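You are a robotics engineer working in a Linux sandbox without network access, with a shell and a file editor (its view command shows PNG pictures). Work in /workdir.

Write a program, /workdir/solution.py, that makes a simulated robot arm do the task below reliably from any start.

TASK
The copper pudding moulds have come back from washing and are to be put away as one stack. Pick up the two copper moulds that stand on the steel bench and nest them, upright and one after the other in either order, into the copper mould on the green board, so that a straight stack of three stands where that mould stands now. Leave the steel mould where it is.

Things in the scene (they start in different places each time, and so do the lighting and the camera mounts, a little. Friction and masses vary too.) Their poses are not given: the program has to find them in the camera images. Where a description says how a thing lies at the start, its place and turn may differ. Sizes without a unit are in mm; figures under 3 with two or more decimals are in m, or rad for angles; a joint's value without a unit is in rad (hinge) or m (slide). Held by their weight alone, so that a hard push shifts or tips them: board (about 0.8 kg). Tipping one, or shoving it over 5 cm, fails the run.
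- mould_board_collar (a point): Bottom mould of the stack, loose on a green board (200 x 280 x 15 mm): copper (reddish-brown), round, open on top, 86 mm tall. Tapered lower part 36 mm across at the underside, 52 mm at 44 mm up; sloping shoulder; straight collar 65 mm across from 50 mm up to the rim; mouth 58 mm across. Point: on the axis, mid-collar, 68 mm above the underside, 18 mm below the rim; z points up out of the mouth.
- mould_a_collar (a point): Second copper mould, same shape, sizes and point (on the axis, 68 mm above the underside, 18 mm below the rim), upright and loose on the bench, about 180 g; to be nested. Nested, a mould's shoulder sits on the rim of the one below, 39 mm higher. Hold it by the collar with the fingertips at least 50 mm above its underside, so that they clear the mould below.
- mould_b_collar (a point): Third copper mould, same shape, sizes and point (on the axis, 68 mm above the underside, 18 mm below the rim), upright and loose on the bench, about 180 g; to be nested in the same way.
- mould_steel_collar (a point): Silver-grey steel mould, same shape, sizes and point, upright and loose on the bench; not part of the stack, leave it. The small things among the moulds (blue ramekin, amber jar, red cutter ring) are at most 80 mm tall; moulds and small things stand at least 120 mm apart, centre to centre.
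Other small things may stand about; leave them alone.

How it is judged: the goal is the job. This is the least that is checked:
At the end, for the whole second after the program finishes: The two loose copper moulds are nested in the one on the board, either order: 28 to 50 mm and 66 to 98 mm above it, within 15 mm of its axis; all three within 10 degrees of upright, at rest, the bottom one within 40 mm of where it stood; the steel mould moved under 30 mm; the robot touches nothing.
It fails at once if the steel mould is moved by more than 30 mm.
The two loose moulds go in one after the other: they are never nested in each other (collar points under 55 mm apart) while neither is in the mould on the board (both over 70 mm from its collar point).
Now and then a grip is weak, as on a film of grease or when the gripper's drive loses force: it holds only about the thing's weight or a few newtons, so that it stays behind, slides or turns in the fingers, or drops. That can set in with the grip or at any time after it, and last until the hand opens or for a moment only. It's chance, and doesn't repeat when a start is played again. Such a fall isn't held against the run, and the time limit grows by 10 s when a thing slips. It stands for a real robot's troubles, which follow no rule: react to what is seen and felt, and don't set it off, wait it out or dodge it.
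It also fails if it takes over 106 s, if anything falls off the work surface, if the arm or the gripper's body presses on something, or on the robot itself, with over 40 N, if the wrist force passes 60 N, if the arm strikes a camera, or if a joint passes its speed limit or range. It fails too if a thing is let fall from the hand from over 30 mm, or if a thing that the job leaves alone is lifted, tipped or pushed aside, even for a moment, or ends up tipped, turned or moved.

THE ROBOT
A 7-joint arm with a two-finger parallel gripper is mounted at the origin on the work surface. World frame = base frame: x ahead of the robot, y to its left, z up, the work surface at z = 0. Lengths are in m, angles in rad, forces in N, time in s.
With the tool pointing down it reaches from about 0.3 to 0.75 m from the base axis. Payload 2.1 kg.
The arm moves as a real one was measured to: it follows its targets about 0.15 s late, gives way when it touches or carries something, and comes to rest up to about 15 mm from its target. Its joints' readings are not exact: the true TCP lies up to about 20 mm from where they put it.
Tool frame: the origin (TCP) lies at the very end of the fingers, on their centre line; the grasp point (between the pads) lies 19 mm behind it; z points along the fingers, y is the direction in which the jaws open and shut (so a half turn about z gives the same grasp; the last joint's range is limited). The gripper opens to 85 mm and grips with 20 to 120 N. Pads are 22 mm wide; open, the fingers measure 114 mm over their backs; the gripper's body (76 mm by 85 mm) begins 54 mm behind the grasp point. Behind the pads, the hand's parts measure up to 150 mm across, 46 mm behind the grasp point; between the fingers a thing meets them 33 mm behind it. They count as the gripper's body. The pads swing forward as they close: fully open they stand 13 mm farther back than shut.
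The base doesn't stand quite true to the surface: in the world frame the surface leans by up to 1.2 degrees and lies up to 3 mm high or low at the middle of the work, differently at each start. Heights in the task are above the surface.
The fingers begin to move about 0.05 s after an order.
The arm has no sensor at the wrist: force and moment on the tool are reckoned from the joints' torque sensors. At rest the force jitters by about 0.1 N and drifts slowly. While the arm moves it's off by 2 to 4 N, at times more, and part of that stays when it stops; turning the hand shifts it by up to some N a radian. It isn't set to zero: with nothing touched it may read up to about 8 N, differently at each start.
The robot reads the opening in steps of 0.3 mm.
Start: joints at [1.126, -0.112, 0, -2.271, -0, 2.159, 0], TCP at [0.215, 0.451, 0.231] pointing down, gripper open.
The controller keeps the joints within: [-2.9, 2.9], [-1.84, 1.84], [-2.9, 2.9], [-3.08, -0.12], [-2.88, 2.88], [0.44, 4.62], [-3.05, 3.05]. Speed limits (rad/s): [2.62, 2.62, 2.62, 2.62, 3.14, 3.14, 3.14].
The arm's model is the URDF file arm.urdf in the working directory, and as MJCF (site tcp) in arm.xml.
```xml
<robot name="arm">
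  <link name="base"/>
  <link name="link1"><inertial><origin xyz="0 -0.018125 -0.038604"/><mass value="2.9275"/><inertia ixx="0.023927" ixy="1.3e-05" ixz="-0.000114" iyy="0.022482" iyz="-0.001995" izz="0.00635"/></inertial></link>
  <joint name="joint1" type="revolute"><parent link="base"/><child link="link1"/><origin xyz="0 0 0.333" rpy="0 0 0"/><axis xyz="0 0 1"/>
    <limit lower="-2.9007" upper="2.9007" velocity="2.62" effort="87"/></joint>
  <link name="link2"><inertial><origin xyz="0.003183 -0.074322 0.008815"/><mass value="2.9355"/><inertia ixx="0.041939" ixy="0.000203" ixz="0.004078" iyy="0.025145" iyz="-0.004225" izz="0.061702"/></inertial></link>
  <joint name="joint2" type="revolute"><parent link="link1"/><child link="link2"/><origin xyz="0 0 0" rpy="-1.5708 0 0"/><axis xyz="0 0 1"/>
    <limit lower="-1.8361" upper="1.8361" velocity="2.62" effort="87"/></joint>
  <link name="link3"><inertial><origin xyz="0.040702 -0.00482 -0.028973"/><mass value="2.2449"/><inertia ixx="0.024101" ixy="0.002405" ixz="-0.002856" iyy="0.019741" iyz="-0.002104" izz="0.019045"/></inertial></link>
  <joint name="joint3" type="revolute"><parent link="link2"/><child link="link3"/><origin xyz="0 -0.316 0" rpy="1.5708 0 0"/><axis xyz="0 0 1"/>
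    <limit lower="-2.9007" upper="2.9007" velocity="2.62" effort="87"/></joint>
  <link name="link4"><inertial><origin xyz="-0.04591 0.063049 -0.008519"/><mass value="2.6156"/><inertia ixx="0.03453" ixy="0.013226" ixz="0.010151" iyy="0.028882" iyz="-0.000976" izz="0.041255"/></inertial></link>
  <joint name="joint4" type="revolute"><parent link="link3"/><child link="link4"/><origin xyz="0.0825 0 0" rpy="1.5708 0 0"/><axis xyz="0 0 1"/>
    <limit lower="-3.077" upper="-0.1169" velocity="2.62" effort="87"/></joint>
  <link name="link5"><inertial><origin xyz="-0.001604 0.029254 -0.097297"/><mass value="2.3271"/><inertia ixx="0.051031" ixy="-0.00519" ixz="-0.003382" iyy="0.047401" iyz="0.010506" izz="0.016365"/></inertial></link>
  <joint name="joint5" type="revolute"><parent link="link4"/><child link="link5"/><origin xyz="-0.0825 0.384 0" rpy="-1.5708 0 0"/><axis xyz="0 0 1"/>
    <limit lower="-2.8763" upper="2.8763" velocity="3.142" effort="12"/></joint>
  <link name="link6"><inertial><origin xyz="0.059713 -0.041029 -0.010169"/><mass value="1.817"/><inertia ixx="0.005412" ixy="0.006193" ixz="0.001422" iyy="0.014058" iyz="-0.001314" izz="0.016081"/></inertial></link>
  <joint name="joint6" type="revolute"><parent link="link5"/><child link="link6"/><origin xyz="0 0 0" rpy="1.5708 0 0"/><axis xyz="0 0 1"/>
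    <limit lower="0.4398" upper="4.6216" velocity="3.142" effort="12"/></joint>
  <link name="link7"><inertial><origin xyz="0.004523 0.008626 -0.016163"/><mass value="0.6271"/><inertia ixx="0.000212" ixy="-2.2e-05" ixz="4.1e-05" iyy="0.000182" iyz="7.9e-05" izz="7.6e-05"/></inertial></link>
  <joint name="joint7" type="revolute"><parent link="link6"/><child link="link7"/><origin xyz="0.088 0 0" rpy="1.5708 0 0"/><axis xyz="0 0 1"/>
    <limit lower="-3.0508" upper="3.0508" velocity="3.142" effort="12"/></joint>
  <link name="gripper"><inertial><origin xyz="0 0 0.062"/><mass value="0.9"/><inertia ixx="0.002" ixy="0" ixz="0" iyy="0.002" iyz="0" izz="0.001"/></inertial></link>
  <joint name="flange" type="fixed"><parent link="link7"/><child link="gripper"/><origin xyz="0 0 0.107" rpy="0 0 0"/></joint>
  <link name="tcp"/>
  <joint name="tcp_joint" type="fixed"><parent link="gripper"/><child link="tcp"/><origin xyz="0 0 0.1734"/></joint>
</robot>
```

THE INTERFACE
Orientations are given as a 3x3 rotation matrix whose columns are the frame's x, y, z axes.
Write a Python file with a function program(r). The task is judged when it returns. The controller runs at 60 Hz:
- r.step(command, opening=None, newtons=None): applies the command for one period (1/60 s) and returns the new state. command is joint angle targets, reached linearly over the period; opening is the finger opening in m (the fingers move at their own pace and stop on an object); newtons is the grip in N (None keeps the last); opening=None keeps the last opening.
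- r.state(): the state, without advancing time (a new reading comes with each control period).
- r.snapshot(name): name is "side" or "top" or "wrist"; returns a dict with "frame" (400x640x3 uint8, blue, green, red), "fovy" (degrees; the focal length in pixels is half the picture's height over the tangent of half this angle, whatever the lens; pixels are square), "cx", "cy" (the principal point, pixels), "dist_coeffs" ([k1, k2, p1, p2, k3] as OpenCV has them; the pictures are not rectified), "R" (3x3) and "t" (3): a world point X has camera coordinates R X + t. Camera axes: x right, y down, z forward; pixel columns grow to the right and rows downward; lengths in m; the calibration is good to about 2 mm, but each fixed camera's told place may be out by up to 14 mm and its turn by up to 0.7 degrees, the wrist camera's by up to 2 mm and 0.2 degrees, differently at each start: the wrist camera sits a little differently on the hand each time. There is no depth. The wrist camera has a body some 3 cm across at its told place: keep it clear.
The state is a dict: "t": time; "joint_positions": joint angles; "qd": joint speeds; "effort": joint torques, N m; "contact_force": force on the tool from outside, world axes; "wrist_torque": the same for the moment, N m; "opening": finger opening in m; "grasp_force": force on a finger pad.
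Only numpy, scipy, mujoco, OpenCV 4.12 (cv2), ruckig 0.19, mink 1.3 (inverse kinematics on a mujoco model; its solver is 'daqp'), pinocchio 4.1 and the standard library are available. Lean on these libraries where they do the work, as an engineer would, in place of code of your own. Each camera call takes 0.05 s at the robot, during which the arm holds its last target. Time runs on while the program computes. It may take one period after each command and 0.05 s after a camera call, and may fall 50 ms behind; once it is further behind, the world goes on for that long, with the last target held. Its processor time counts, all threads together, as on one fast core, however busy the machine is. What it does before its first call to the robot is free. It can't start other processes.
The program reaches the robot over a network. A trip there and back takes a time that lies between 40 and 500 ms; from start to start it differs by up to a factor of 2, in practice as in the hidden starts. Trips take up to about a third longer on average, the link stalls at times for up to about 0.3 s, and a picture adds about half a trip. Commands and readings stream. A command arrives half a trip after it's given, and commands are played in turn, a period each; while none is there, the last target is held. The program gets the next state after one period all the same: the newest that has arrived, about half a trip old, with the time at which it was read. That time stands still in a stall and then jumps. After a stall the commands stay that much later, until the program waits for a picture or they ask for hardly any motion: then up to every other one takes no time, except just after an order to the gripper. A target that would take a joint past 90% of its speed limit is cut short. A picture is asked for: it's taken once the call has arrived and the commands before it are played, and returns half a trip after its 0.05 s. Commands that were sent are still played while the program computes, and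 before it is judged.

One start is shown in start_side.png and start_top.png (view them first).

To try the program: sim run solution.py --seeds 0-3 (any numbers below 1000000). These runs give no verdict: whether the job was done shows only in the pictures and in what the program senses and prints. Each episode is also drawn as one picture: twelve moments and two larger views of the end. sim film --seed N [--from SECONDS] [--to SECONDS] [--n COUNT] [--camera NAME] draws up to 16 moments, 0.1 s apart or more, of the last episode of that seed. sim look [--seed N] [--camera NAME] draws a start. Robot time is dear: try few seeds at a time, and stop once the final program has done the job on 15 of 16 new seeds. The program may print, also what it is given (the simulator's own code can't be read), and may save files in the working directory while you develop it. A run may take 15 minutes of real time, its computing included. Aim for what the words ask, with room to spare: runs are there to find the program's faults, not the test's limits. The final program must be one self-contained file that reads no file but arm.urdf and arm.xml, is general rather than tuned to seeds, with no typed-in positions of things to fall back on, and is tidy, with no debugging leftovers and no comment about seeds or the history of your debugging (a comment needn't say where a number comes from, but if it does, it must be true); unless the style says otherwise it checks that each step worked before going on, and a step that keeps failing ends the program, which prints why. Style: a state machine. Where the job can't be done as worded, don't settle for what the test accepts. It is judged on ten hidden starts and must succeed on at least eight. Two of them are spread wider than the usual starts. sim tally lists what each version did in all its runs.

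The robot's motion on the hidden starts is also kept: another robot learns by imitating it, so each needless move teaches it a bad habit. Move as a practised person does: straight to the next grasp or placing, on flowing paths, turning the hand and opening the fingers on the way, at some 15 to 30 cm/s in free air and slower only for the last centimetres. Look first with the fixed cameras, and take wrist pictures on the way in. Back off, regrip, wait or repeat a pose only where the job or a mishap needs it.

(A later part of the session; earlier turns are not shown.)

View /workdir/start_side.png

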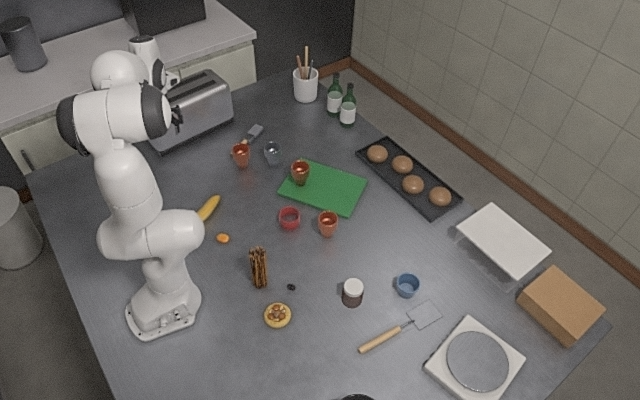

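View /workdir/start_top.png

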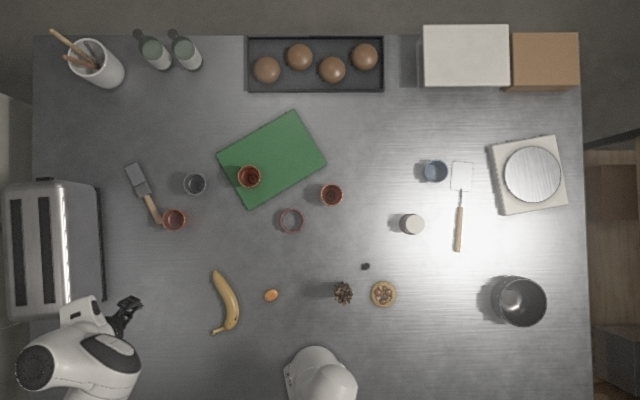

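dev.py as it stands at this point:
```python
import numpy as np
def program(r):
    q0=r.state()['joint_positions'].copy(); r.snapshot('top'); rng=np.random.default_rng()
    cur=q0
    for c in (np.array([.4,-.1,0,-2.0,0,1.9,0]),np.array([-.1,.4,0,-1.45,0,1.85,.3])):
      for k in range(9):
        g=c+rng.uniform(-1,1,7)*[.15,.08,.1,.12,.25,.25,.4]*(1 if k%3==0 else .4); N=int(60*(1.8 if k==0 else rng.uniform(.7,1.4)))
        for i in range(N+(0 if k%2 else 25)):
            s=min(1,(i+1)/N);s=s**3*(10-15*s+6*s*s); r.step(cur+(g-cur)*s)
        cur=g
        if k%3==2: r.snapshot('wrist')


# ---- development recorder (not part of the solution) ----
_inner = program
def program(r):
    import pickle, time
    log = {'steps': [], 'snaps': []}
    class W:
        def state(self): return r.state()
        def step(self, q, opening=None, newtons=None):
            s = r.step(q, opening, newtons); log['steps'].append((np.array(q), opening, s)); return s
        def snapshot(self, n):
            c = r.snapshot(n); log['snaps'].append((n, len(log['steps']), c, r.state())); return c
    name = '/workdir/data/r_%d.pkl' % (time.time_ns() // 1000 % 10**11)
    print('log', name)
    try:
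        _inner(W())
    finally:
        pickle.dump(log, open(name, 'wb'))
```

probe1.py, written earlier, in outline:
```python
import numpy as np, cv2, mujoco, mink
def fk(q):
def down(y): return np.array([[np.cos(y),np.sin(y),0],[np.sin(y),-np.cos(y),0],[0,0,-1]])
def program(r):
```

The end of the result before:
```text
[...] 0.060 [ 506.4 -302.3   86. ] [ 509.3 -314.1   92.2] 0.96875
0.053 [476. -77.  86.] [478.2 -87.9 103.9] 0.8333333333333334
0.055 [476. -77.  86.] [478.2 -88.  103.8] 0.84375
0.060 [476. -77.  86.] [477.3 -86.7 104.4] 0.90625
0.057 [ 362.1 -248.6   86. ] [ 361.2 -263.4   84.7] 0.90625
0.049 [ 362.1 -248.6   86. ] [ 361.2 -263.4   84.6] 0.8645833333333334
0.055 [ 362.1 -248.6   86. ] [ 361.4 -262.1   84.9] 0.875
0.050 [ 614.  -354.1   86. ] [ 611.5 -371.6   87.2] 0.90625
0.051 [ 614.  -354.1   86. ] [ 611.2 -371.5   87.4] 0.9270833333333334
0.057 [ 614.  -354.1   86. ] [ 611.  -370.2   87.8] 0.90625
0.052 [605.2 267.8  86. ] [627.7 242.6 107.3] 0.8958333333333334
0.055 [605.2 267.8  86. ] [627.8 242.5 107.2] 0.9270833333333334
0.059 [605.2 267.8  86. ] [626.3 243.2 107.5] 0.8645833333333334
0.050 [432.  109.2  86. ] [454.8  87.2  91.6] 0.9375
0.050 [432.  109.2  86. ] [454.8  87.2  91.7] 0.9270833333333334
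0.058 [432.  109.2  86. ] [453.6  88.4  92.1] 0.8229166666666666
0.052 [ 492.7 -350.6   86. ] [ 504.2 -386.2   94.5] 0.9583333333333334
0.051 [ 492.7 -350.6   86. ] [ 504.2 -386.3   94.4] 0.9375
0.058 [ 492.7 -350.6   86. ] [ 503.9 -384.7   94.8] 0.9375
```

```bash
cd /workdir; sed -i 's/^MOUTH_RADIUS = .*/MOUTH_RADIUS = 0.029/' p1_head.py
cat > p3_arm.py <<'E'

# ---------------------------------------------------------------- moving

def pointing_down(yaw):
    c, s = np.cos(yaw), np.sin(yaw)
    return np.array([[c, s, 0], [s, -c, 0], [0, 0, -1.0]])


class Leg:
    """A jerk-limited shift and turn, from rest to rest. Legs that overlap in time add up to a flowing path."""

    def __init__(self, shift, speed, turn=(0, 0, 0), start=0.0):
        self.shift, self.turn, self.start = np.asarray(shift, float), np.asarray(turn, float), start
        self.length = np.linalg.norm(self.shift)
        size = max(self.length, 0.2 * np.linalg.norm(self.turn), 1e-4)
        request = InputParameter(1)
        request.current_position, request.target_position = [0.0], [1.0]
        request.max_velocity = [speed / size]
        request.max_acceleration, request.max_jerk = [0.7 / size], [3.0 / size]
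        self.profile = Trajectory(1)
        Ruckig(1).calculate(request, self.profile)
        self.duration = self.profile.duration

    @property
    def end(self):
        return self.start + self.duration

    def share(self, t):
        return self.profile.at_time(float(np.clip(t - self.start, 0, self.duration)))[0][0]

    def time_at(self, distance):
        """When the leg has covered a distance."""
        times = np.arange(self.start, self.end, DT)
        return next((t for t in times if self.share(t) * self.length >= distance), self.end)


class Arm:
    """Streams tool poses, offsetting the joint targets for the arm's lag, sag and friction."""

    # A spring and damper model of the arm, fitted to recorded free motion.
    JOINT_STIFFNESS = np.array([37.6, 34.1, 47.8, 22.0, 36.8, 26.2, 10.0])
    JOINT_DAMPING = np.array([4.7, 6.8, 5.2, 5.2, 3.6, 2.0, 1.0])
    FLANGE_STIFFNESS = np.repeat([756.0, 13.6], 3)
    FLANGE_DAMPING = np.repeat([39.6, 1.9], 3)
    FRICTION = np.array([0.80, 1.27, 0.71, 0.99, 0.79, 0.92, 0.47])
    TORQUE_BIAS = np.array([-0.28, 0.24, -0.31, -0.63, 0.04, -0.31, 0.05])
    SAG_NEWTONS = 3.0

    def __init__(self, robot):
        self.robot = robot
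        self.model = mujoco.MjModel.from_xml_path("arm.xml")
        self.scratch = mujoco.MjData(self.model)
        self.ik = mink.Configuration(self.model)
        self.tool_task = mink.FrameTask("tcp", "site", position_cost=1.0, orientation_cost=0.5)
        self.posture_task = mink.PostureTask(self.model, cost=[0, 0, 0.01, 0, 0, 0, 0])
        self.posture_task.set_target(np.zeros(7))
        self.limits = [mink.ConfigurationLimit(self.model, min_distance_from_limits=0.12)]

        self.state = robot.state()
        self.ik.update(self.state["joint_positions"])
        self.position, self.rotation = self.measured_pose()
        self.velocity = np.zeros(7)
        self.slide = np.zeros(7)            # the way each joint last moved, -1 to 1
        self.offset = np.zeros(7)
        self.opening = OPEN
        self.load = 0.0

    def measured_pose(self):
        self.scratch.qpos[:] = self.state["joint_positions"]
        mujoco.mj_kinematics(self.model, self.scratch)
        return self.scratch.site_xpos[0].copy(), self.scratch.site_xmat[0].reshape(3, 3).copy()

    def solve(self, ik, position, rotation, rounds):
        self.tool_task.set_target(mink.SE3.from_rotation_and_translation(mink.SO3.from_matrix(rotation), position))
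        for _ in range(rounds):
            tasks = [self.tool_task, self.posture_task]
            ik.integrate_inplace(mink.solve_ik(ik, tasks, DT, "daqp", damping=1e-5, limits=self.limits), DT)

    def step(self):
        """One control period towards the present reference pose."""
        before = self.ik.q
        self.solve(self.ik, self.position, self.rotation, 2)
        moved = self.ik.q - before
        acceleration = np.clip((moved / DT - self.velocity) / DT, -4, 4)
        self.velocity = moved / DT
        self.slide = np.clip(self.slide + np.clip(moved / 0.0003, -0.3, 0.3), -1, 1)

        data, jac, inertial = self.ik.data, np.zeros((6, 7)), np.zeros(7)
        mujoco.mj_jacBody(self.model, data, jac[:3], jac[3:], self.model.body("gripper").id)
        mujoco.mj_crb(self.model, data)
        mujoco.mj_mulM(self.model, data, inertial, acceleration)
        torque = (inertial + self.JOINT_DAMPING * self.velocity + jac.T @ (self.FLANGE_DAMPING * (jac @ self.velocity))
                  + 0.9 * self.FRICTION * self.slide + self.TORQUE_BIAS + (self.SAG_NEWTONS + self.load) * jac[2])
        stiffness = np.diag(self.JOINT_STIFFNESS) + jac.T @ (self.FLANGE_STIFFNESS[:, None] * jac)
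        change = np.linalg.solve(stiffness, torque) - self.offset
        self.offset += change * min(0.6, 0.012 / max(abs(change).max(), 1e-9))
        target = np.clip(self.ik.q + self.offset, *(self.model.jnt_range + [0.03, -0.03]).T)
        self.state = self.robot.step(target, self.opening, GRIP_NEWTONS)

    def follow(self, legs, alarm=None):
        """Run overlapping legs. If the alarm sounds, brake along the path and return False."""
        position, rotation = self.position, self.rotation
        t, pace, braking = 0.0, 1.0, False
        while t < max(leg.end for leg in legs) and pace > 0:
            braking = braking or (alarm is not None and alarm())
            pace -= DT / 0.25 if braking else 0
            t += max(pace, 0) * DT
            shares = [leg.share(t) for leg in legs]
            self.position = position + sum(s * leg.shift for s, leg in zip(shares, legs))
            turn = sum(s * leg.turn for s, leg in zip(shares, legs))
            self.rotation = Rotation.from_rotvec(turn).as_matrix() @ rotation
            self.step()
        return not braking

    def turn_to(self, rotation):
        return Rotation.from_matrix(rotation @ self.rotation.T).as_rotvec()

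    def travel(self, goal, rotation, cruise=0.0, clear=0.0, slack=0.003, alarm=None):
        """Arch to a pose at cruise height, straying at most `slack` sideways while below `clear`."""
        cruise = max(cruise, self.position[2], goal[2])
        up = Leg(UP * (cruise - self.position[2]), 0.25)
        across = Leg((goal - self.position) * [1, 1, 0], 0.3, self.turn_to(rotation))
        across.start = max(0.0, up.time_at(clear - self.position[2]) - across.time_at(slack))
        down = Leg(UP * (goal[2] - cruise), 0.2)
        down.start = max(up.end - 0.2, across.end - down.duration, 0.0)
        return self.follow([up, across, down], alarm)

    def lower(self, goal, rotation, free, speed, alarm=None):
        """Go down to a pose, lined up over it within the first `free` metres and gently at the end."""
        drop = self.position[2] - goal[2]
        across = Leg((goal - self.position) * [1, 1, 0], 0.15, self.turn_to(rotation))
        last = Leg(-UP * min(0.012, drop), 0.04)
        first = Leg(-UP * (drop - last.length), speed)
        first.start = max(0.0, across.end - first.time_at(free))
        last.start = max(first.start, first.end - 0.25)
        return self.follow([across, first, last], alarm)

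    def wait(self, seconds, until=None):
        """Hold still, at most until a condition is met; tells whether it was."""
        for _ in range(round(seconds / DT)):
            self.step()
            if until is not None and until():
                return True
        return False

    def look(self, camera):
        picture = Picture(self.robot.snapshot(camera))
        self.state = self.robot.state()
        return picture

E
cat > p4_job.py <<'E'

# ---------------------------------------------------------------- the job
np.set_printoptions(precision=1,suppress=True,linewidth=170)
def program(r):
    arm=Arm(r)
    top,side=arm.look('top'),arm.look('side')
    F=find_copper(top,side)[:3];B=find_board(top)
    F.sort(key=lambda p:-cv2.pointPolygonTest(B,tuple(p[:2]),True))
    stack=top.at_height(F[0],.09)+[0,0,.011];loose=[p+[0,0,.011] for p in F[1:]]
    loose.sort(key=lambda p:np.linalg.norm(p-arm.position)-np.linalg.norm(p-stack))
    off=np.zeros(3);known=False
    def err(n):
        p,R=arm.measured_pose();print('%.1f'%arm.state['t'],n,'err',(p-arm.position)*1e3,np.degrees(arm.turn_to(R)),'open %.1f'%(arm.state['opening']*1e3),'gf %.1f'%arm.state['grasp_force'],arm.state['contact_force'])
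    for p in loose:
        g=p+off;R=pointing_down(np.arctan2(g[1],g[0]))
        arm.travel(g+UP*.065,R,cruise=stack[2]+.03,clear=stack[2])
        pic=arm.look('wrist');err('view');rim=RimFinder(pic).fit(g,.06,.035);print(rim.centre*1e3,rim.seen)
        off=rim.centre-p
        if not known: stack=stack+off;known=True
        arm.lower(rim.centre-UP*GRIP_DEPTH,R,.05,.2)
        arm.opening=0.
        arm.wait(2,lambda:arm.state['grasp_force']>10);err('grasp');arm.load=1.8
        R=pointing_down(np.arctan2(stack[1],stack[0]))
        arm.travel(stack+UP*(HEIGHT-GRIP_DEPTH+.035)+R[:,0]*.01,R,clear=arm.position[2]+.095,slack=.02)
        pic=arm.look('wrist');err('aim');P,Rm=arm.measured_pose();f=RimFinder(pic)
        held=f.fit(P+UP*.025,.015,.022,pivot=Rm[:,1]);print('held',Rm.T@(held.centre-P)*1e3,np.degrees(Rm.T@held.axis),held.seen)
        f.hide(held);t=f.fit(stack,.04,.03);print('target',t.centre*1e3,(t.centre-stack)*1e3,t.seen)
        arm.lower(t.centre+UP*(NEST_RISE-.001)-R@Rm.T@(held.centre-P),R,.03,.12)
        arm.wait(.6);err('nest')
        arm.opening=OPEN;arm.load=0;arm.wait(.3);pic=arm.look('wrist');err('rel')
        s=RimFinder(pic).fit(t.centre+UP*NEST_RISE,.015,.015);print('seated',(s.centre-t.centre)*1e3,s.seen);stack=s.centre
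    arm.travel(arm.position+UP*.09,R)
E
cat > mk.sh <<'E'
cd /workdir; cat p1_head.py p2_vision.py p3_arm.py p4_job.py > solution.py; cat solution.py rec.py > dev.py
E
mv data/r_* old/; sh mk.sh; sim run dev.py --seeds 0-3
```

```text
seed 0: stopped at 9.60 s: the program stopped with an error, or used up its computing time (9.6 s, 0.05 s of it while the program computed)
  peaks (forces smoothed over 0.04 s; joint_speed as a share of its limit): {'wrist_N': 8.25, 'joint_speed': 0.28}
  printed:
    Traceback (most recent call last):
      File "/workdir/dev.py", line 434, in program
        _inner(W())
        ~~~~~~^^^^^
      File "/workdir/dev.py", line 416, in program
        s=RimFinder(pic).fit(t.centre+UP*NEST_RISE,.015,.015);print('seated',(s.centre-t.centre)*1e3,s.seen);stack=s.centre
                                                                              ^^^^^^^^
    AttributeError: 'NoneType' object has no attribute 'centre'
    log /workdir/data/r_15324629604.pkl
    3.0 view err [0.2 0.3 0.1] [-0.  0.  0.] open 84.9 gf 0.0 [ 3.1  2.  -4.2]
    [593.2 356.4 102. ] 0.8645833333333334
    4.6 grasp err [-0.4 -0.6 -0.3] [-0.   0.1 -0.1] open 63.6 gf 26.4 [-2.9 -1.6 31.3]
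    6.8 aim err [ 0.1  0.1 -0.1] [-0.   0.1  0. ] open 62.8 gf 58.0 [ 4.1  2.9 -6.2]
    held [  1.7   0.9 -19.6] [  9.1   0.  -56.6] 0.3333333333333333
    target [615.3 123.8 104.3] [  1.5  -3.2 -12.6] 0.3958333333333333
    8.8 nest err [-0.5 -0.2  0.1] [-0.   0.1 -0.1] open 62.8 gf 58.0 [ 4.4  0.6 -4. ]
    9.4 rel err [-0.5 -0.2  0. ] [-0.   0.  -0.1] open 84.9 gf 0.0 [ 4.4  0.4 -2.6]
seed 1: stopped at 7.78 s: the program stopped with an error, or used up its computing time (7.78 s, 0.13 s of it while the program computed)
  peaks (forces smoothed over 0.04 s; joint_speed as a share of its limit): {'wrist_N': 9.56, 'joint_speed': 0.43}
  printed:
    Traceback (most recent call last):
      File "/workdir/dev.py", line 434, in program
        _inner(W())
        ~~~~~~^^^^^
      File "/workdir/dev.py", line 412, in program
        f.hide(held);t=f.fit(stack,.04,.03);print('target',t.centre*1e3,(t.centre-stack)*1e3,t.seen)
                                                           ^^^^^^^^
    AttributeError: 'NoneType' object has no attribute 'centre'
    log /workdir/data/r_15324721819.pkl
    3.3 view err [ 0.5  0.1 -1.5] [-0.   0.2 -0.1] open 84.9 gf 0.0 [-2.9 -1.7  0.2]
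    [453.3  88.2  93.5] 0.9270833333333334
    5.3 grasp err [-0.6 -0.5 -0.7] [-0.   0.  -0.1] open 62.8 gf 44.5 [-10.5  -3.   41.5]
    7.6 aim err [0.9 0.2 0.3] [-0.  -0.1  0.1] open 62.5 gf 58.5 [-3.6 -4.5 -2.2]
    held [ -1.1   2.9 -23.3] [ 14.    0.  -55.6] 0.375
seed 2: stopped at 17.47 s: the program stopped with an error, or used up its computing time (17.47 s, 0.34 s of it while the program computed)
  peaks (forces smoothed over 0.04 s; joint_speed as a share of its limit): {'wrist_N': 9.48, 'joint_speed': 0.41}
  printed:
    Traceback (most recent call last):
      File "/workdir/dev.py", line 434, in program
        _inner(W())
        ~~~~~~^^^^^
      File "/workdir/dev.py", line 411, in program
        held=f.fit(P+UP*.025,.015,.022,pivot=Rm[:,1]);print('held',Rm.T@(held.centre-P)*1e3,np.degrees(Rm.T@held.axis),held.seen)
                                                                         ^^^^^^^^^^^
    AttributeError: 'NoneType' object has no attribute 'centre'
    log /workdir/data/r_15324892742.pkl
    4.1 view err [ 0.1 -1.2 -1. ] [ 0.1  0.1 -0.1] open 84.9 gf 0.0 [-1.3 -0.7 -2.3]
    [ 361.1 -262.5   85.9] 0.8854166666666666
    6.0 grasp err [-0.3 -1.2  0.2] [-0.1 -0.1 -0.1] open 62.5 gf 57.7 [-0.8 -1.4 -2.8]
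    8.1 aim err [ 1.  -0.1 -0. ] [-0.  -0.1 -0. ] open 62.5 gf 57.9 [-2.  -3.7 -5.1]
    held [ -0.1   1.2 -26.1] [  6.7   0.  -56.9] 0.46875
    target [477.1 -88.6 108.7] [2.7 1.6 7.8] 0.375
    9.9 nest err [-0.3 -0.4 -0.2] [0.  0.1 0.1] open 62.5 gf 57.9 [-2.1 -1.7 -3.1]
    10.6 rel err [-0.3 -0.4 -0.3] [0.  0.  0.1] open 84.9 gf 0.0 [-1.9 -2.  -2.5]
    seated [-1.7  2.1 36.4] 0.9166666666666666
    13.0 view err [ 0.9 -1.1 -0.5] [-0.1 -0.   0. ] open 84.9 gf 0.0 [-2.6 -0.9 -3.2]
    [ 610.6 -370.7   88.3] 0.8958333333333334
    14.8 grasp err [-0.8 -0.4 -0.2] [ 0.   0.  -0.1] open 65.0 gf 46.3 [-9.3  1.7 31.8]
    17.4 aim err [-0.3 -0.5  2.1] [-0.  -0.2  0.1] open 0.0 gf 0.0 [-0.5 -2.8 -5.4]
seed 3: stopped at 7.73 s: the program stopped with an error, or used up its computing time (7.73 s, 0.07 s of it while the program computed)
  peaks (forces smoothed over 0.04 s; joint_speed as a share of its limit): {'wrist_N': 10.9, 'joint_speed': 0.27}
  printed:
    Traceback (most recent call last):
      File "/workdir/dev.py", line 434, in program
        _inner(W())
        ~~~~~~^^^^^
      File "/workdir/dev.py", line 411, in program
        held=f.fit(P+UP*.025,.015,.022,pivot=Rm[:,1]);print('held',Rm.T@(held.centre-P)*1e3,np.degrees(Rm.T@held.axis),held.seen)
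                                                                         ^^^^^^^^^^^
    AttributeError: 'NoneType' object has no attribute 'centre'
    log /workdir/data/r_15324626066.pkl
    2.8 view err [ 0.2  0.6 -0.1] [-0.  0.  0.] open 84.9 gf 0.0 [-0.3 -0.5  0.2]
    [536.3 403.8  95.5] 0.9270833333333334
    4.6 grasp err [-0.6  0.  -0.1] [-0.   0.  -0.1] open 65.0 gf 46.6 [-6.1 -6.8 35.4]
    7.6 aim err [0.6 0.1 0.3] [-0.  -0.2 -0.1] open 64.4 gf 56.0 [ 0.8  0.3 -1.9]
seed 0 drawn, picture: /workdir/pics/film_21_0.png
seed 1 drawn, picture: /workdir/pics/film_21_1.png
seed 2 drawn, picture: /workdir/pics/film_21_2.png
seed 3 drawn, picture: /workdir/pics/film_21_3.png
4 run
```

```bash
cd /workdir; cat > v4.py <<'E'
import pickle,glob,numpy as np,cv2,sys
from probe1 import fk
np.set_printoptions(precision=1,suppress=True,linewidth=170)
ims=[]
for f in sorted(glob.glob('data/r_*.pkl')):
    L=pickle.load(open(f,'rb'));W=[s for s in L['snaps'] if s[0]=='wrist']
    ims+=[w[2]['frame'] for i,w in enumerate(W) if i%3]
    if '892742' in f or '721819' in f:
      for i,(q,o,s) in enumerate(L['steps']):
        if (14.3<s['t']<17.3 and i%3==0) or ('721819' in f and 4.9<s['t']<5.8): print(i,'%.2f'%s['t'],o,fk(s['joint_positions'])[0]*1e3,'%.1f %.1f'%(s['opening']*1e3,s['grasp_force']),s['contact_force'])
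ims+=[ims[0]*0]*(9-len(ims))
cv2.imwrite('pics/W.png',np.vstack([np.hstack(ims[i:i+3]) for i in (0,3,6)]))
E
python v4.py
```

View /workdir/pics/W.png

View /workdir/pics/film_21_2.png

```text
212 4.92 0.0 [453.   87.8  66.2] 84.9 0.0 [-2.5 -3.6  1. ]
213 4.93 0.0 [452.9  87.8  65.5] 84.9 0.0 [-2.4 -3.5  0.8]
214 4.95 0.0 [452.8  87.7  64.8] 84.9 0.0 [-1.6 -4.   0.5]
215 5.00 0.0 [452.6  87.7  62.8] 84.9 0.0 [-2.6 -4.   0.6]
216 5.02 0.0 [452.6  87.7  62.1] 84.9 0.0 [-1.4 -3.3  1.2]
217 5.03 0.0 [452.5  87.7  61.6] 84.9 0.0 [-1.7 -3.3  1.1]
218 5.05 0.0 [452.5  87.7  61. ] 84.9 0.0 [-2.1 -2.8  0.8]
219 5.07 0.0 [452.5  87.7  60.6] 84.9 0.0 [-2.1 -3.1  0.3]
220 5.08 0.0 [452.5  87.7  60.4] 84.9 0.0 [-2.2 -3.2  0.2]
221 5.09 0.0 [452.5  87.7  60.2] 84.9 0.0 [-2.1 -2.9  0.8]
222 5.11 0.0 [452.5  87.7  60. ] 84.9 0.0 [-2.  -2.7  1.1]
223 5.12 0.0 [452.5  87.7  59.8] 84.9 0.0 [-1.7 -2.6  1.3]
224 5.13 0.0 [452.5  87.7  59.8] 84.9 0.0 [-1.6 -2.5  1.3]
225 5.13 0.0 [452.5  87.7  59.8] 84.9 0.0 [-1.6 -2.5  1.3]
226 5.13 0.0 [452.5  87.7  59.8] 84.9 0.0 [-1.6 -2.5  1.3]
227 5.15 0.0 [452.5  87.7  59.7] 84.4 0.0 [-1.7 -2.4  1.5]
228 5.17 0.0 [452.5  87.7  59.7] 82.7 0.0 [-1.7 -2.3  1.5]
229 5.18 0.0 [452.5  87.7  59.7] 80.5 0.0 [-1.9 -2.4  1.9]
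230 5.24 0.0 [452.6  87.7  59.8] 72.9 0.0 [-1.9 -2.3  1.8]
231 5.25 0.0 [452.6  87.7  59.8] 71.5 0.0 [-1.8 -2.3  1.8]
232 5.27 0.0 [452.6  87.7  59.8] 69.3 0.0 [-2.1 -2.1  1.8]
233 5.28 0.0 [452.6  87.7  59.8] 66.9 0.0 [-2.  -1.9  1.6]
234 5.30 0.0 [452.6  87.7  59.8] 64.7 0.0 [-1.8 -2.1  1.8]
235 5.32 0.0 [452.8  87.7  59.8] 62.8 44.5 [-10.5  -3.   41.5]
236 5.34 0.0 [453.6  87.8  60.7] 62.5 58.4 [-2.5 -3.1  0.7]
237 5.36 0.0 [453.8  87.8  60.9] 62.5 58.4 [-2.3 -3.5 -0. ]
238 5.38 0.0 [453.8  87.8  60.9] 62.5 58.4 [-2.3 -3.1 -0.9]
239 5.38 0.0 [453.7  87.8  60.8] 62.5 58.4 [-2.3 -3.1 -1.2]
240 5.40 0.0 [453.6  87.8  60.6] 62.5 58.4 [-2.  -3.5 -0.6]
241 5.42 0.0 [453.4  87.8  60.4] 62.5 58.4 [-2.2 -3.8 -0.9]
242 5.43 0.0 [453.2  87.7  60.2] 62.5 60.0 [-3.8 -4.1  8.7]
243 5.45 0.0 [453.3  87.8  60.2] 62.5 58.9 [-2.5 -3.9  1.3]
244 5.47 0.0 [453.4  87.8  60.2] 62.5 58.9 [-3.  -3.6  3. ]
245 5.48 0.0 [453.4  87.8  60.2] 62.5 58.9 [-2.8 -3.4  2.1]
246 5.52 0.0 [453.4  87.8  60.2] 62.5 58.9 [-2.7 -3.5  2.5]
247 5.53 0.0 [453.4  87.8  60.2] 62.5 58.9 [-2.8 -3.4  1.8]
248 5.55 0.0 [453.4  87.8  60.2] 62.5 58.9 [-2.7 -3.5  2.2]
249 5.55 0.0 [453.4  87.8  60.2] 62.5 58.9 [-2.7 -3.5  2.2]
250 5.56 0.0 [453.4  87.8  60.2] 62.5 58.9 [-2.7 -3.6  1.9]
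251 5.58 0.0 [453.4  87.8  60.2] 62.5 58.9 [-2.8 -3.6  2.2]
252 5.59 0.0 [453.4  87.8  60.2] 62.5 58.9 [-2.9 -3.5  2.1]
253 5.61 0.0 [453.4  87.8  60.2] 62.5 58.9 [-2.9 -3.5  2. ]
254 5.64 0.0 [453.4  87.8  60.2] 62.5 58.9 [-3.  -3.5  2. ]
255 5.66 0.0 [453.4  87.8  60.2] 62.5 58.9 [-3.  -3.5  2.2]
256 5.67 0.0 [453.4  87.8  60.2] 62.5 58.9 [-3.  -3.5  2.1]
257 5.68 0.0 [453.4  87.8  60.2] 62.5 58.9 [-3.  -3.5  2.1]
258 5.70 0.0 [453.4  87.8  60.2] 62.5 58.9 [-3.  -3.5  2.1]
259 5.72 0.0 [453.4  87.8  60.2] 62.5 58.9 [-3.  -3.5  2.1]
260 5.73 0.0 [453.4  87.8  60.2] 62.5 58.9 [-3.  -3.5  2.1]
261 5.75 0.0 [453.4  87.8  60.2] 62.5 58.9 [-3.  -3.5  2.1]
262 5.77 0.0 [453.4  87.8  60.2] 62.5 58.9 [-3.1 -3.6  2.1]
263 5.78 0.0 [453.4  87.8  60.2] 62.5 58.9 [-2.9 -3.7  1.5]
705 14.35 0.085 [ 609.6 -371.2   63.4] 84.9 0.0 [-1.7 -1.4 -2.3]
708 14.40 0.0 [ 609.5 -371.2   61.7] 84.9 0.0 [-1.4 -1.3 -1. ]
711 14.44 0.0 [ 609.4 -371.2   60.1] 84.9 0.0 [-1.8 -1.2 -1.9]
714 14.50 0.0 [ 609.4 -371.1   57.8] 84.9 0.0 [-1.3 -2.  -2.7]
717 14.54 0.0 [ 609.3 -371.1   56.4] 84.9 0.0 [-1.8 -1.5 -2.8]
720 14.58 0.0 [ 609.3 -371.1   55.4] 84.9 0.0 [-1.6 -0.3 -2.1]
723 14.64 0.0 [ 609.3 -371.1   55. ] 84.9 0.0 [-0.9 -0.4 -2.1]
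726 14.70 0.0 [ 609.4 -371.2   55. ] 78.4 0.0 [-1.  -1.  -2.2]
729 14.74 0.0 [ 609.5 -371.2   55. ] 72.9 1.5 [-0.6  0.9 -0.1]
732 14.80 0.0 [ 609.7 -371.1   55.1] 65.0 46.3 [-9.3  1.7 31.8]
735 14.85 0.0 [ 610.6 -371.7   56.9] 64.4 56.2 [-2.3 -1.7 -3.9]
738 14.89 0.0 [ 610.4 -371.6   56.6] 64.4 56.2 [-1.4 -1.5 -5. ]
741 14.94 0.0 [ 610.  -371.4   55.7] 64.4 56.9 [-0.5 -1.3  1.9]
744 15.00 0.0 [ 610.1 -371.5   55.7] 63.3 8.0 [-1.7 -0.5 -3.5]
747 15.04 0.0 [ 610.1 -371.5   55.7] 62.8 38.8 [-1.7 -1.1 -2.1]
750 15.09 0.0 [ 610.1 -371.5   55.6] 63.1 18.6 [-2.5 -0.8 -3.7]
753 15.12 0.0 [ 610.  -371.5   55.5] 63.1 13.2 [-2.2 -1.2 -3. ]
756 15.20 0.0 [ 610.  -371.5   55.5] 63.1 12.0 [-2.3 -1.2 -3.6]
759 15.24 0.0 [ 610.1 -371.5   55.8] 63.1 11.9 [-2.2 -1.1 -5.1]
762 15.28 0.0 [ 610.3 -371.6   56.5] 63.1 11.6 [-2.1 -0.7 -6.2]
765 15.35 0.0 [ 610.5 -371.8   59.7] 63.1 10.4 [-1.3 -1.1 -7.3]
768 15.38 0.0 [ 610.6 -371.8   62.6] 63.1 9.5 [-0.7 -1.3 -6.8]
771 15.45 0.0 [ 610.8 -371.9   71.6] 63.1 6.8 [-3.  -1.6 -6.7]
774 15.48 0.0 [ 611.1 -372.1   77.7] 63.1 6.8 [-2.2 -0.6 -6.2]
777 15.55 0.0 [ 611.4 -372.2   92.2] 57.1 0.0 [-1.7 -1.4 -5.4]
780 15.59 0.0 [ 611.3 -371.7  102.6] 50.8 0.0 [-1.3 -2.2 -6.4]
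783 15.64 0.0 [ 610.7 -370.1  115.8] 43.1 0.0 [-1.6 -2.5 -5.4]
786 15.70 0.0 [ 609.5 -366.3  131.4] 33.9 0.0 [-0.9 -4.2 -4.9]
789 15.74 0.0 [ 607.9 -362.   142.1] 27.3 0.0 [-1.2 -2.7 -5.7]
792 15.78 0.0 [ 605.6 -356.2  152.5] 20.5 0.0 [-1.8 -3.  -4.9]
795 15.85 0.0 [ 600.8 -344.6  168.5] 9.8 0.0 [-0.6 -3.1 -4.5]
798 15.88 0.0 [ 598.  -337.7  176.5] 4.4 0.0 [-0.7 -2.8 -4.9]
801 15.95 0.0 [ 591.3 -322.1  192.1] 0.0 0.0 [-1.  -3.5 -3.7]
804 16.00 0.0 [ 585.7 -309.1  203.2] 0.0 0.0 [-1.2 -4.3 -3.5]
807 16.02 0.0 [ 582.7 -302.3  208.3] 0.0 0.0 [-1.  -2.3 -4.4]
810 16.10 0.0 [ 573.3 -281.2  221.4] 0.0 0.0 [-0.5 -2.5 -3.7]
813 16.14 0.0 [ 567.6 -269.3  226.9] 0.0 0.0 [-0.6 -3.  -3.3]
816 16.18 0.0 [ 561.6 -257.4  230.9] 0.0 0.0 [ 0.1 -2.4 -3.2]
819 16.25 0.0 [ 552.5 -238.8  234.7] 0.0 0.0 [-0.4 -2.7 -3.2]
822 16.29 0.0 [ 547.5 -227.6  235.6] 0.0 0.0 [-0.7 -2.9 -2.7]
825 16.35 0.0 [ 540.6 -212.   235.5] 0.0 0.0 [ 0.1 -3.3 -3.5]
828 16.39 0.0 [ 535.6 -200.7  235. ] 0.0 0.0 [-0.7 -3.8 -5. ]
831 16.44 0.0 [ 529.6 -187.2  234.2] 0.0 0.0 [ 0.5 -2.7 -3.9]
834 16.49 0.0 [ 523.7 -173.6  233.8] 0.0 0.0 [-0.4 -3.4 -3.5]
837 16.55 0.0 [ 516.8 -157.7  233.7] 0.0 0.0 [-0.1 -2.8 -3.2]
840 16.60 0.0 [ 511.1 -144.5  233.9] 0.0 0.0 [-1.8 -2.6 -3.9]
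843 16.65 0.0 [ 505.6 -132.   234.3] 0.0 0.0 [ 0.3 -2.9 -4.1]
846 16.70 0.0 [ 500.6 -120.8  234.7] 0.0 0.0 [-0.7 -2.6 -3.5]
849 16.73 0.0 [ 497.5 -114.1  234.9] 0.0 0.0 [-1.2 -2.5 -4.1]
852 16.79 0.0 [ 493.  -104.5  235.2] 0.0 0.0 [-0.6 -2.5 -4.6]
```

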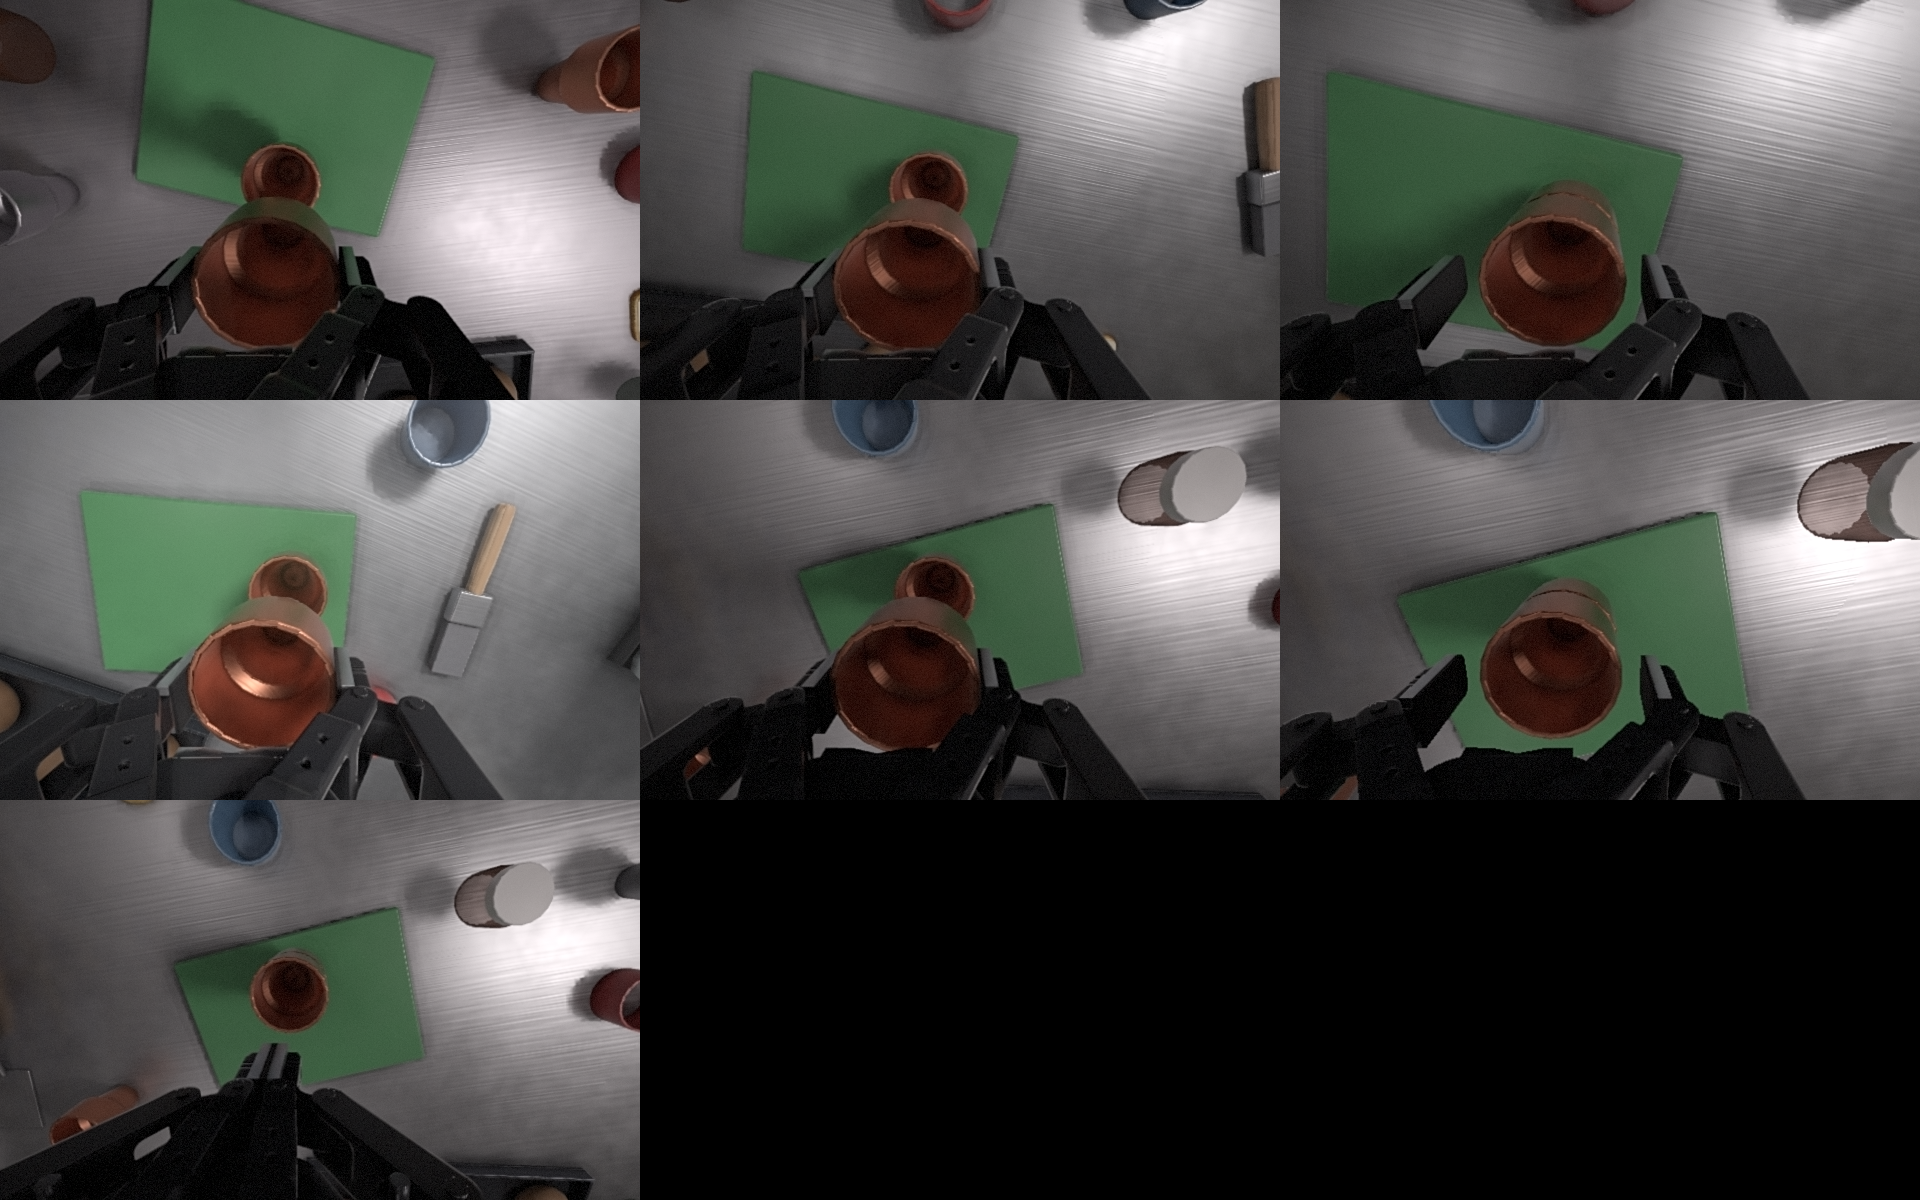

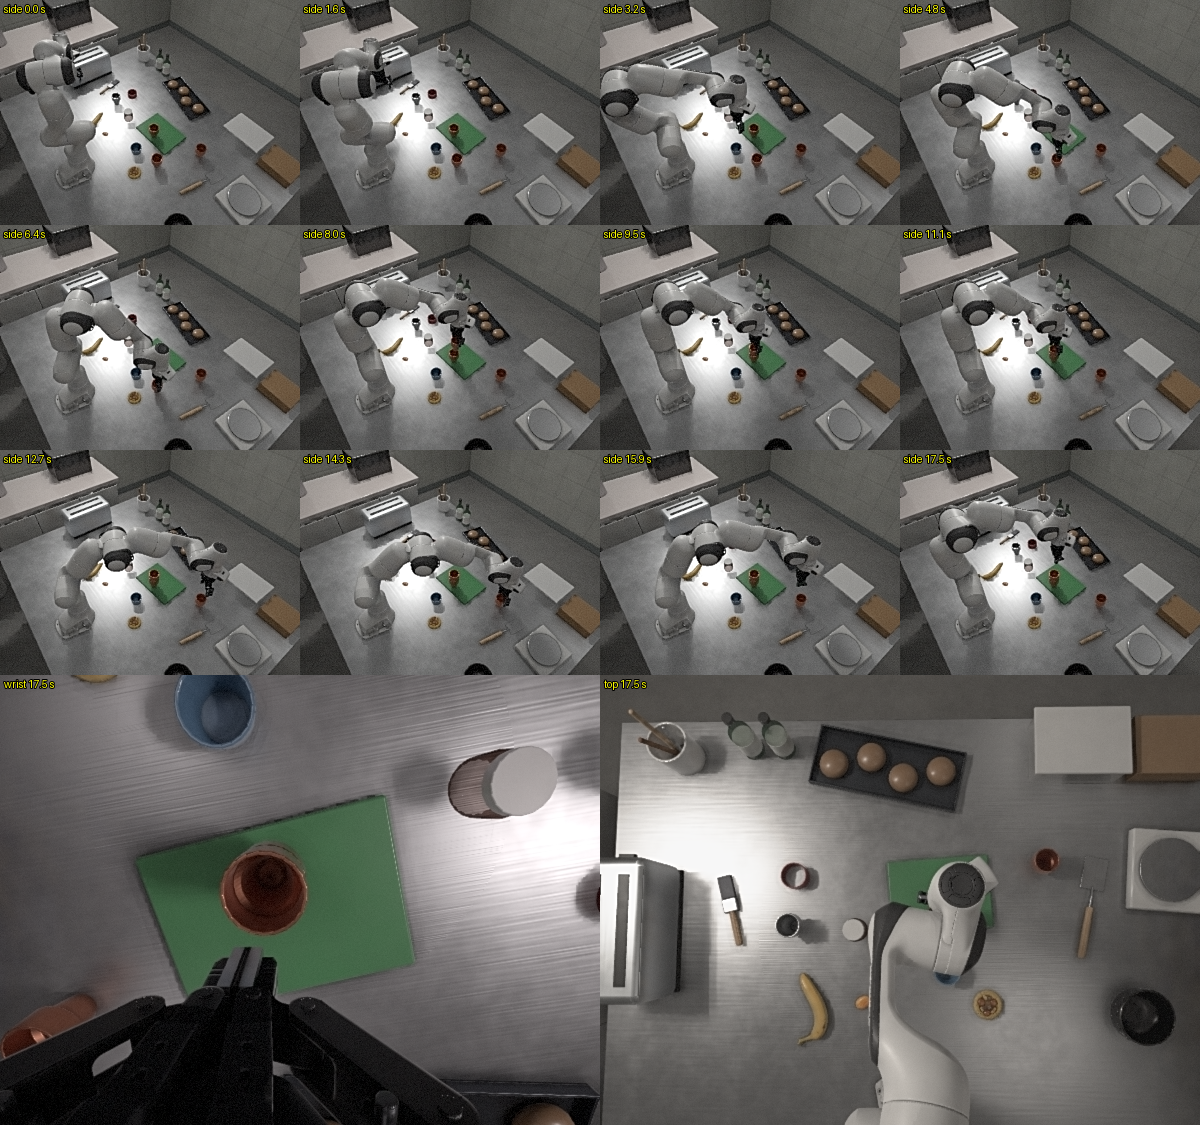

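```bash
cd /workdir; cat > t2.py <<'E'
import pickle,glob,time,sys
from solution import *
from probe1 import fk
np.set_printoptions(precision=1,suppress=True,linewidth=170)
ims=[]
def draw(im,pic,c,a,col):
    for u in pic.project(circle(c,a,MOUTH_RADIUS,64)): cv2.circle(im,tuple(np.round((u+.5-[170,120])*3-.5).astype(int)),1,col,-1)
for f in sorted(glob.glob('data/r_*.pkl')):
    L=pickle.load(open(f,'rb'));W=[s for s in L['snaps'] if s[0]=='wrist']
    w=W[1];pic=Picture(w[2]);P,R=fk(w[3]['joint_positions']);F=RimFinder(pic)
    im=cv2.resize(pic.frame[120:370,170:370],None,fx=3,fy=3,interpolation=cv2.INTER_CUBIC);im=cv2.convertScaleAbs(im,alpha=1.6)
    s=F.search(P+UP*.025,.015,.022);draw(im,pic,s,UP,(255,0,0));print(R.T@(s-P)*1e3)
    draw(im,pic,P+UP*.033,UP,(0,255,255))
    h=F.fit(P+UP*.025,.015,.022,R[:,1])
    if h: draw(im,pic,h.centre,h.axis,(0,255,0))
    ims.append(im)
cv2.imwrite('pics/W.png',np.vstack([np.hstack(ims[:2]),np.hstack(ims[2:4])]))
E
python t2.py
```

View /workdir/pics/W.png

```text
[ 3.5 -9.5 -7.8]
[ 7.6  1.6 -7.8]
[  6.2   4.2 -12.3]
[  4.6   3.  -16.4]
```

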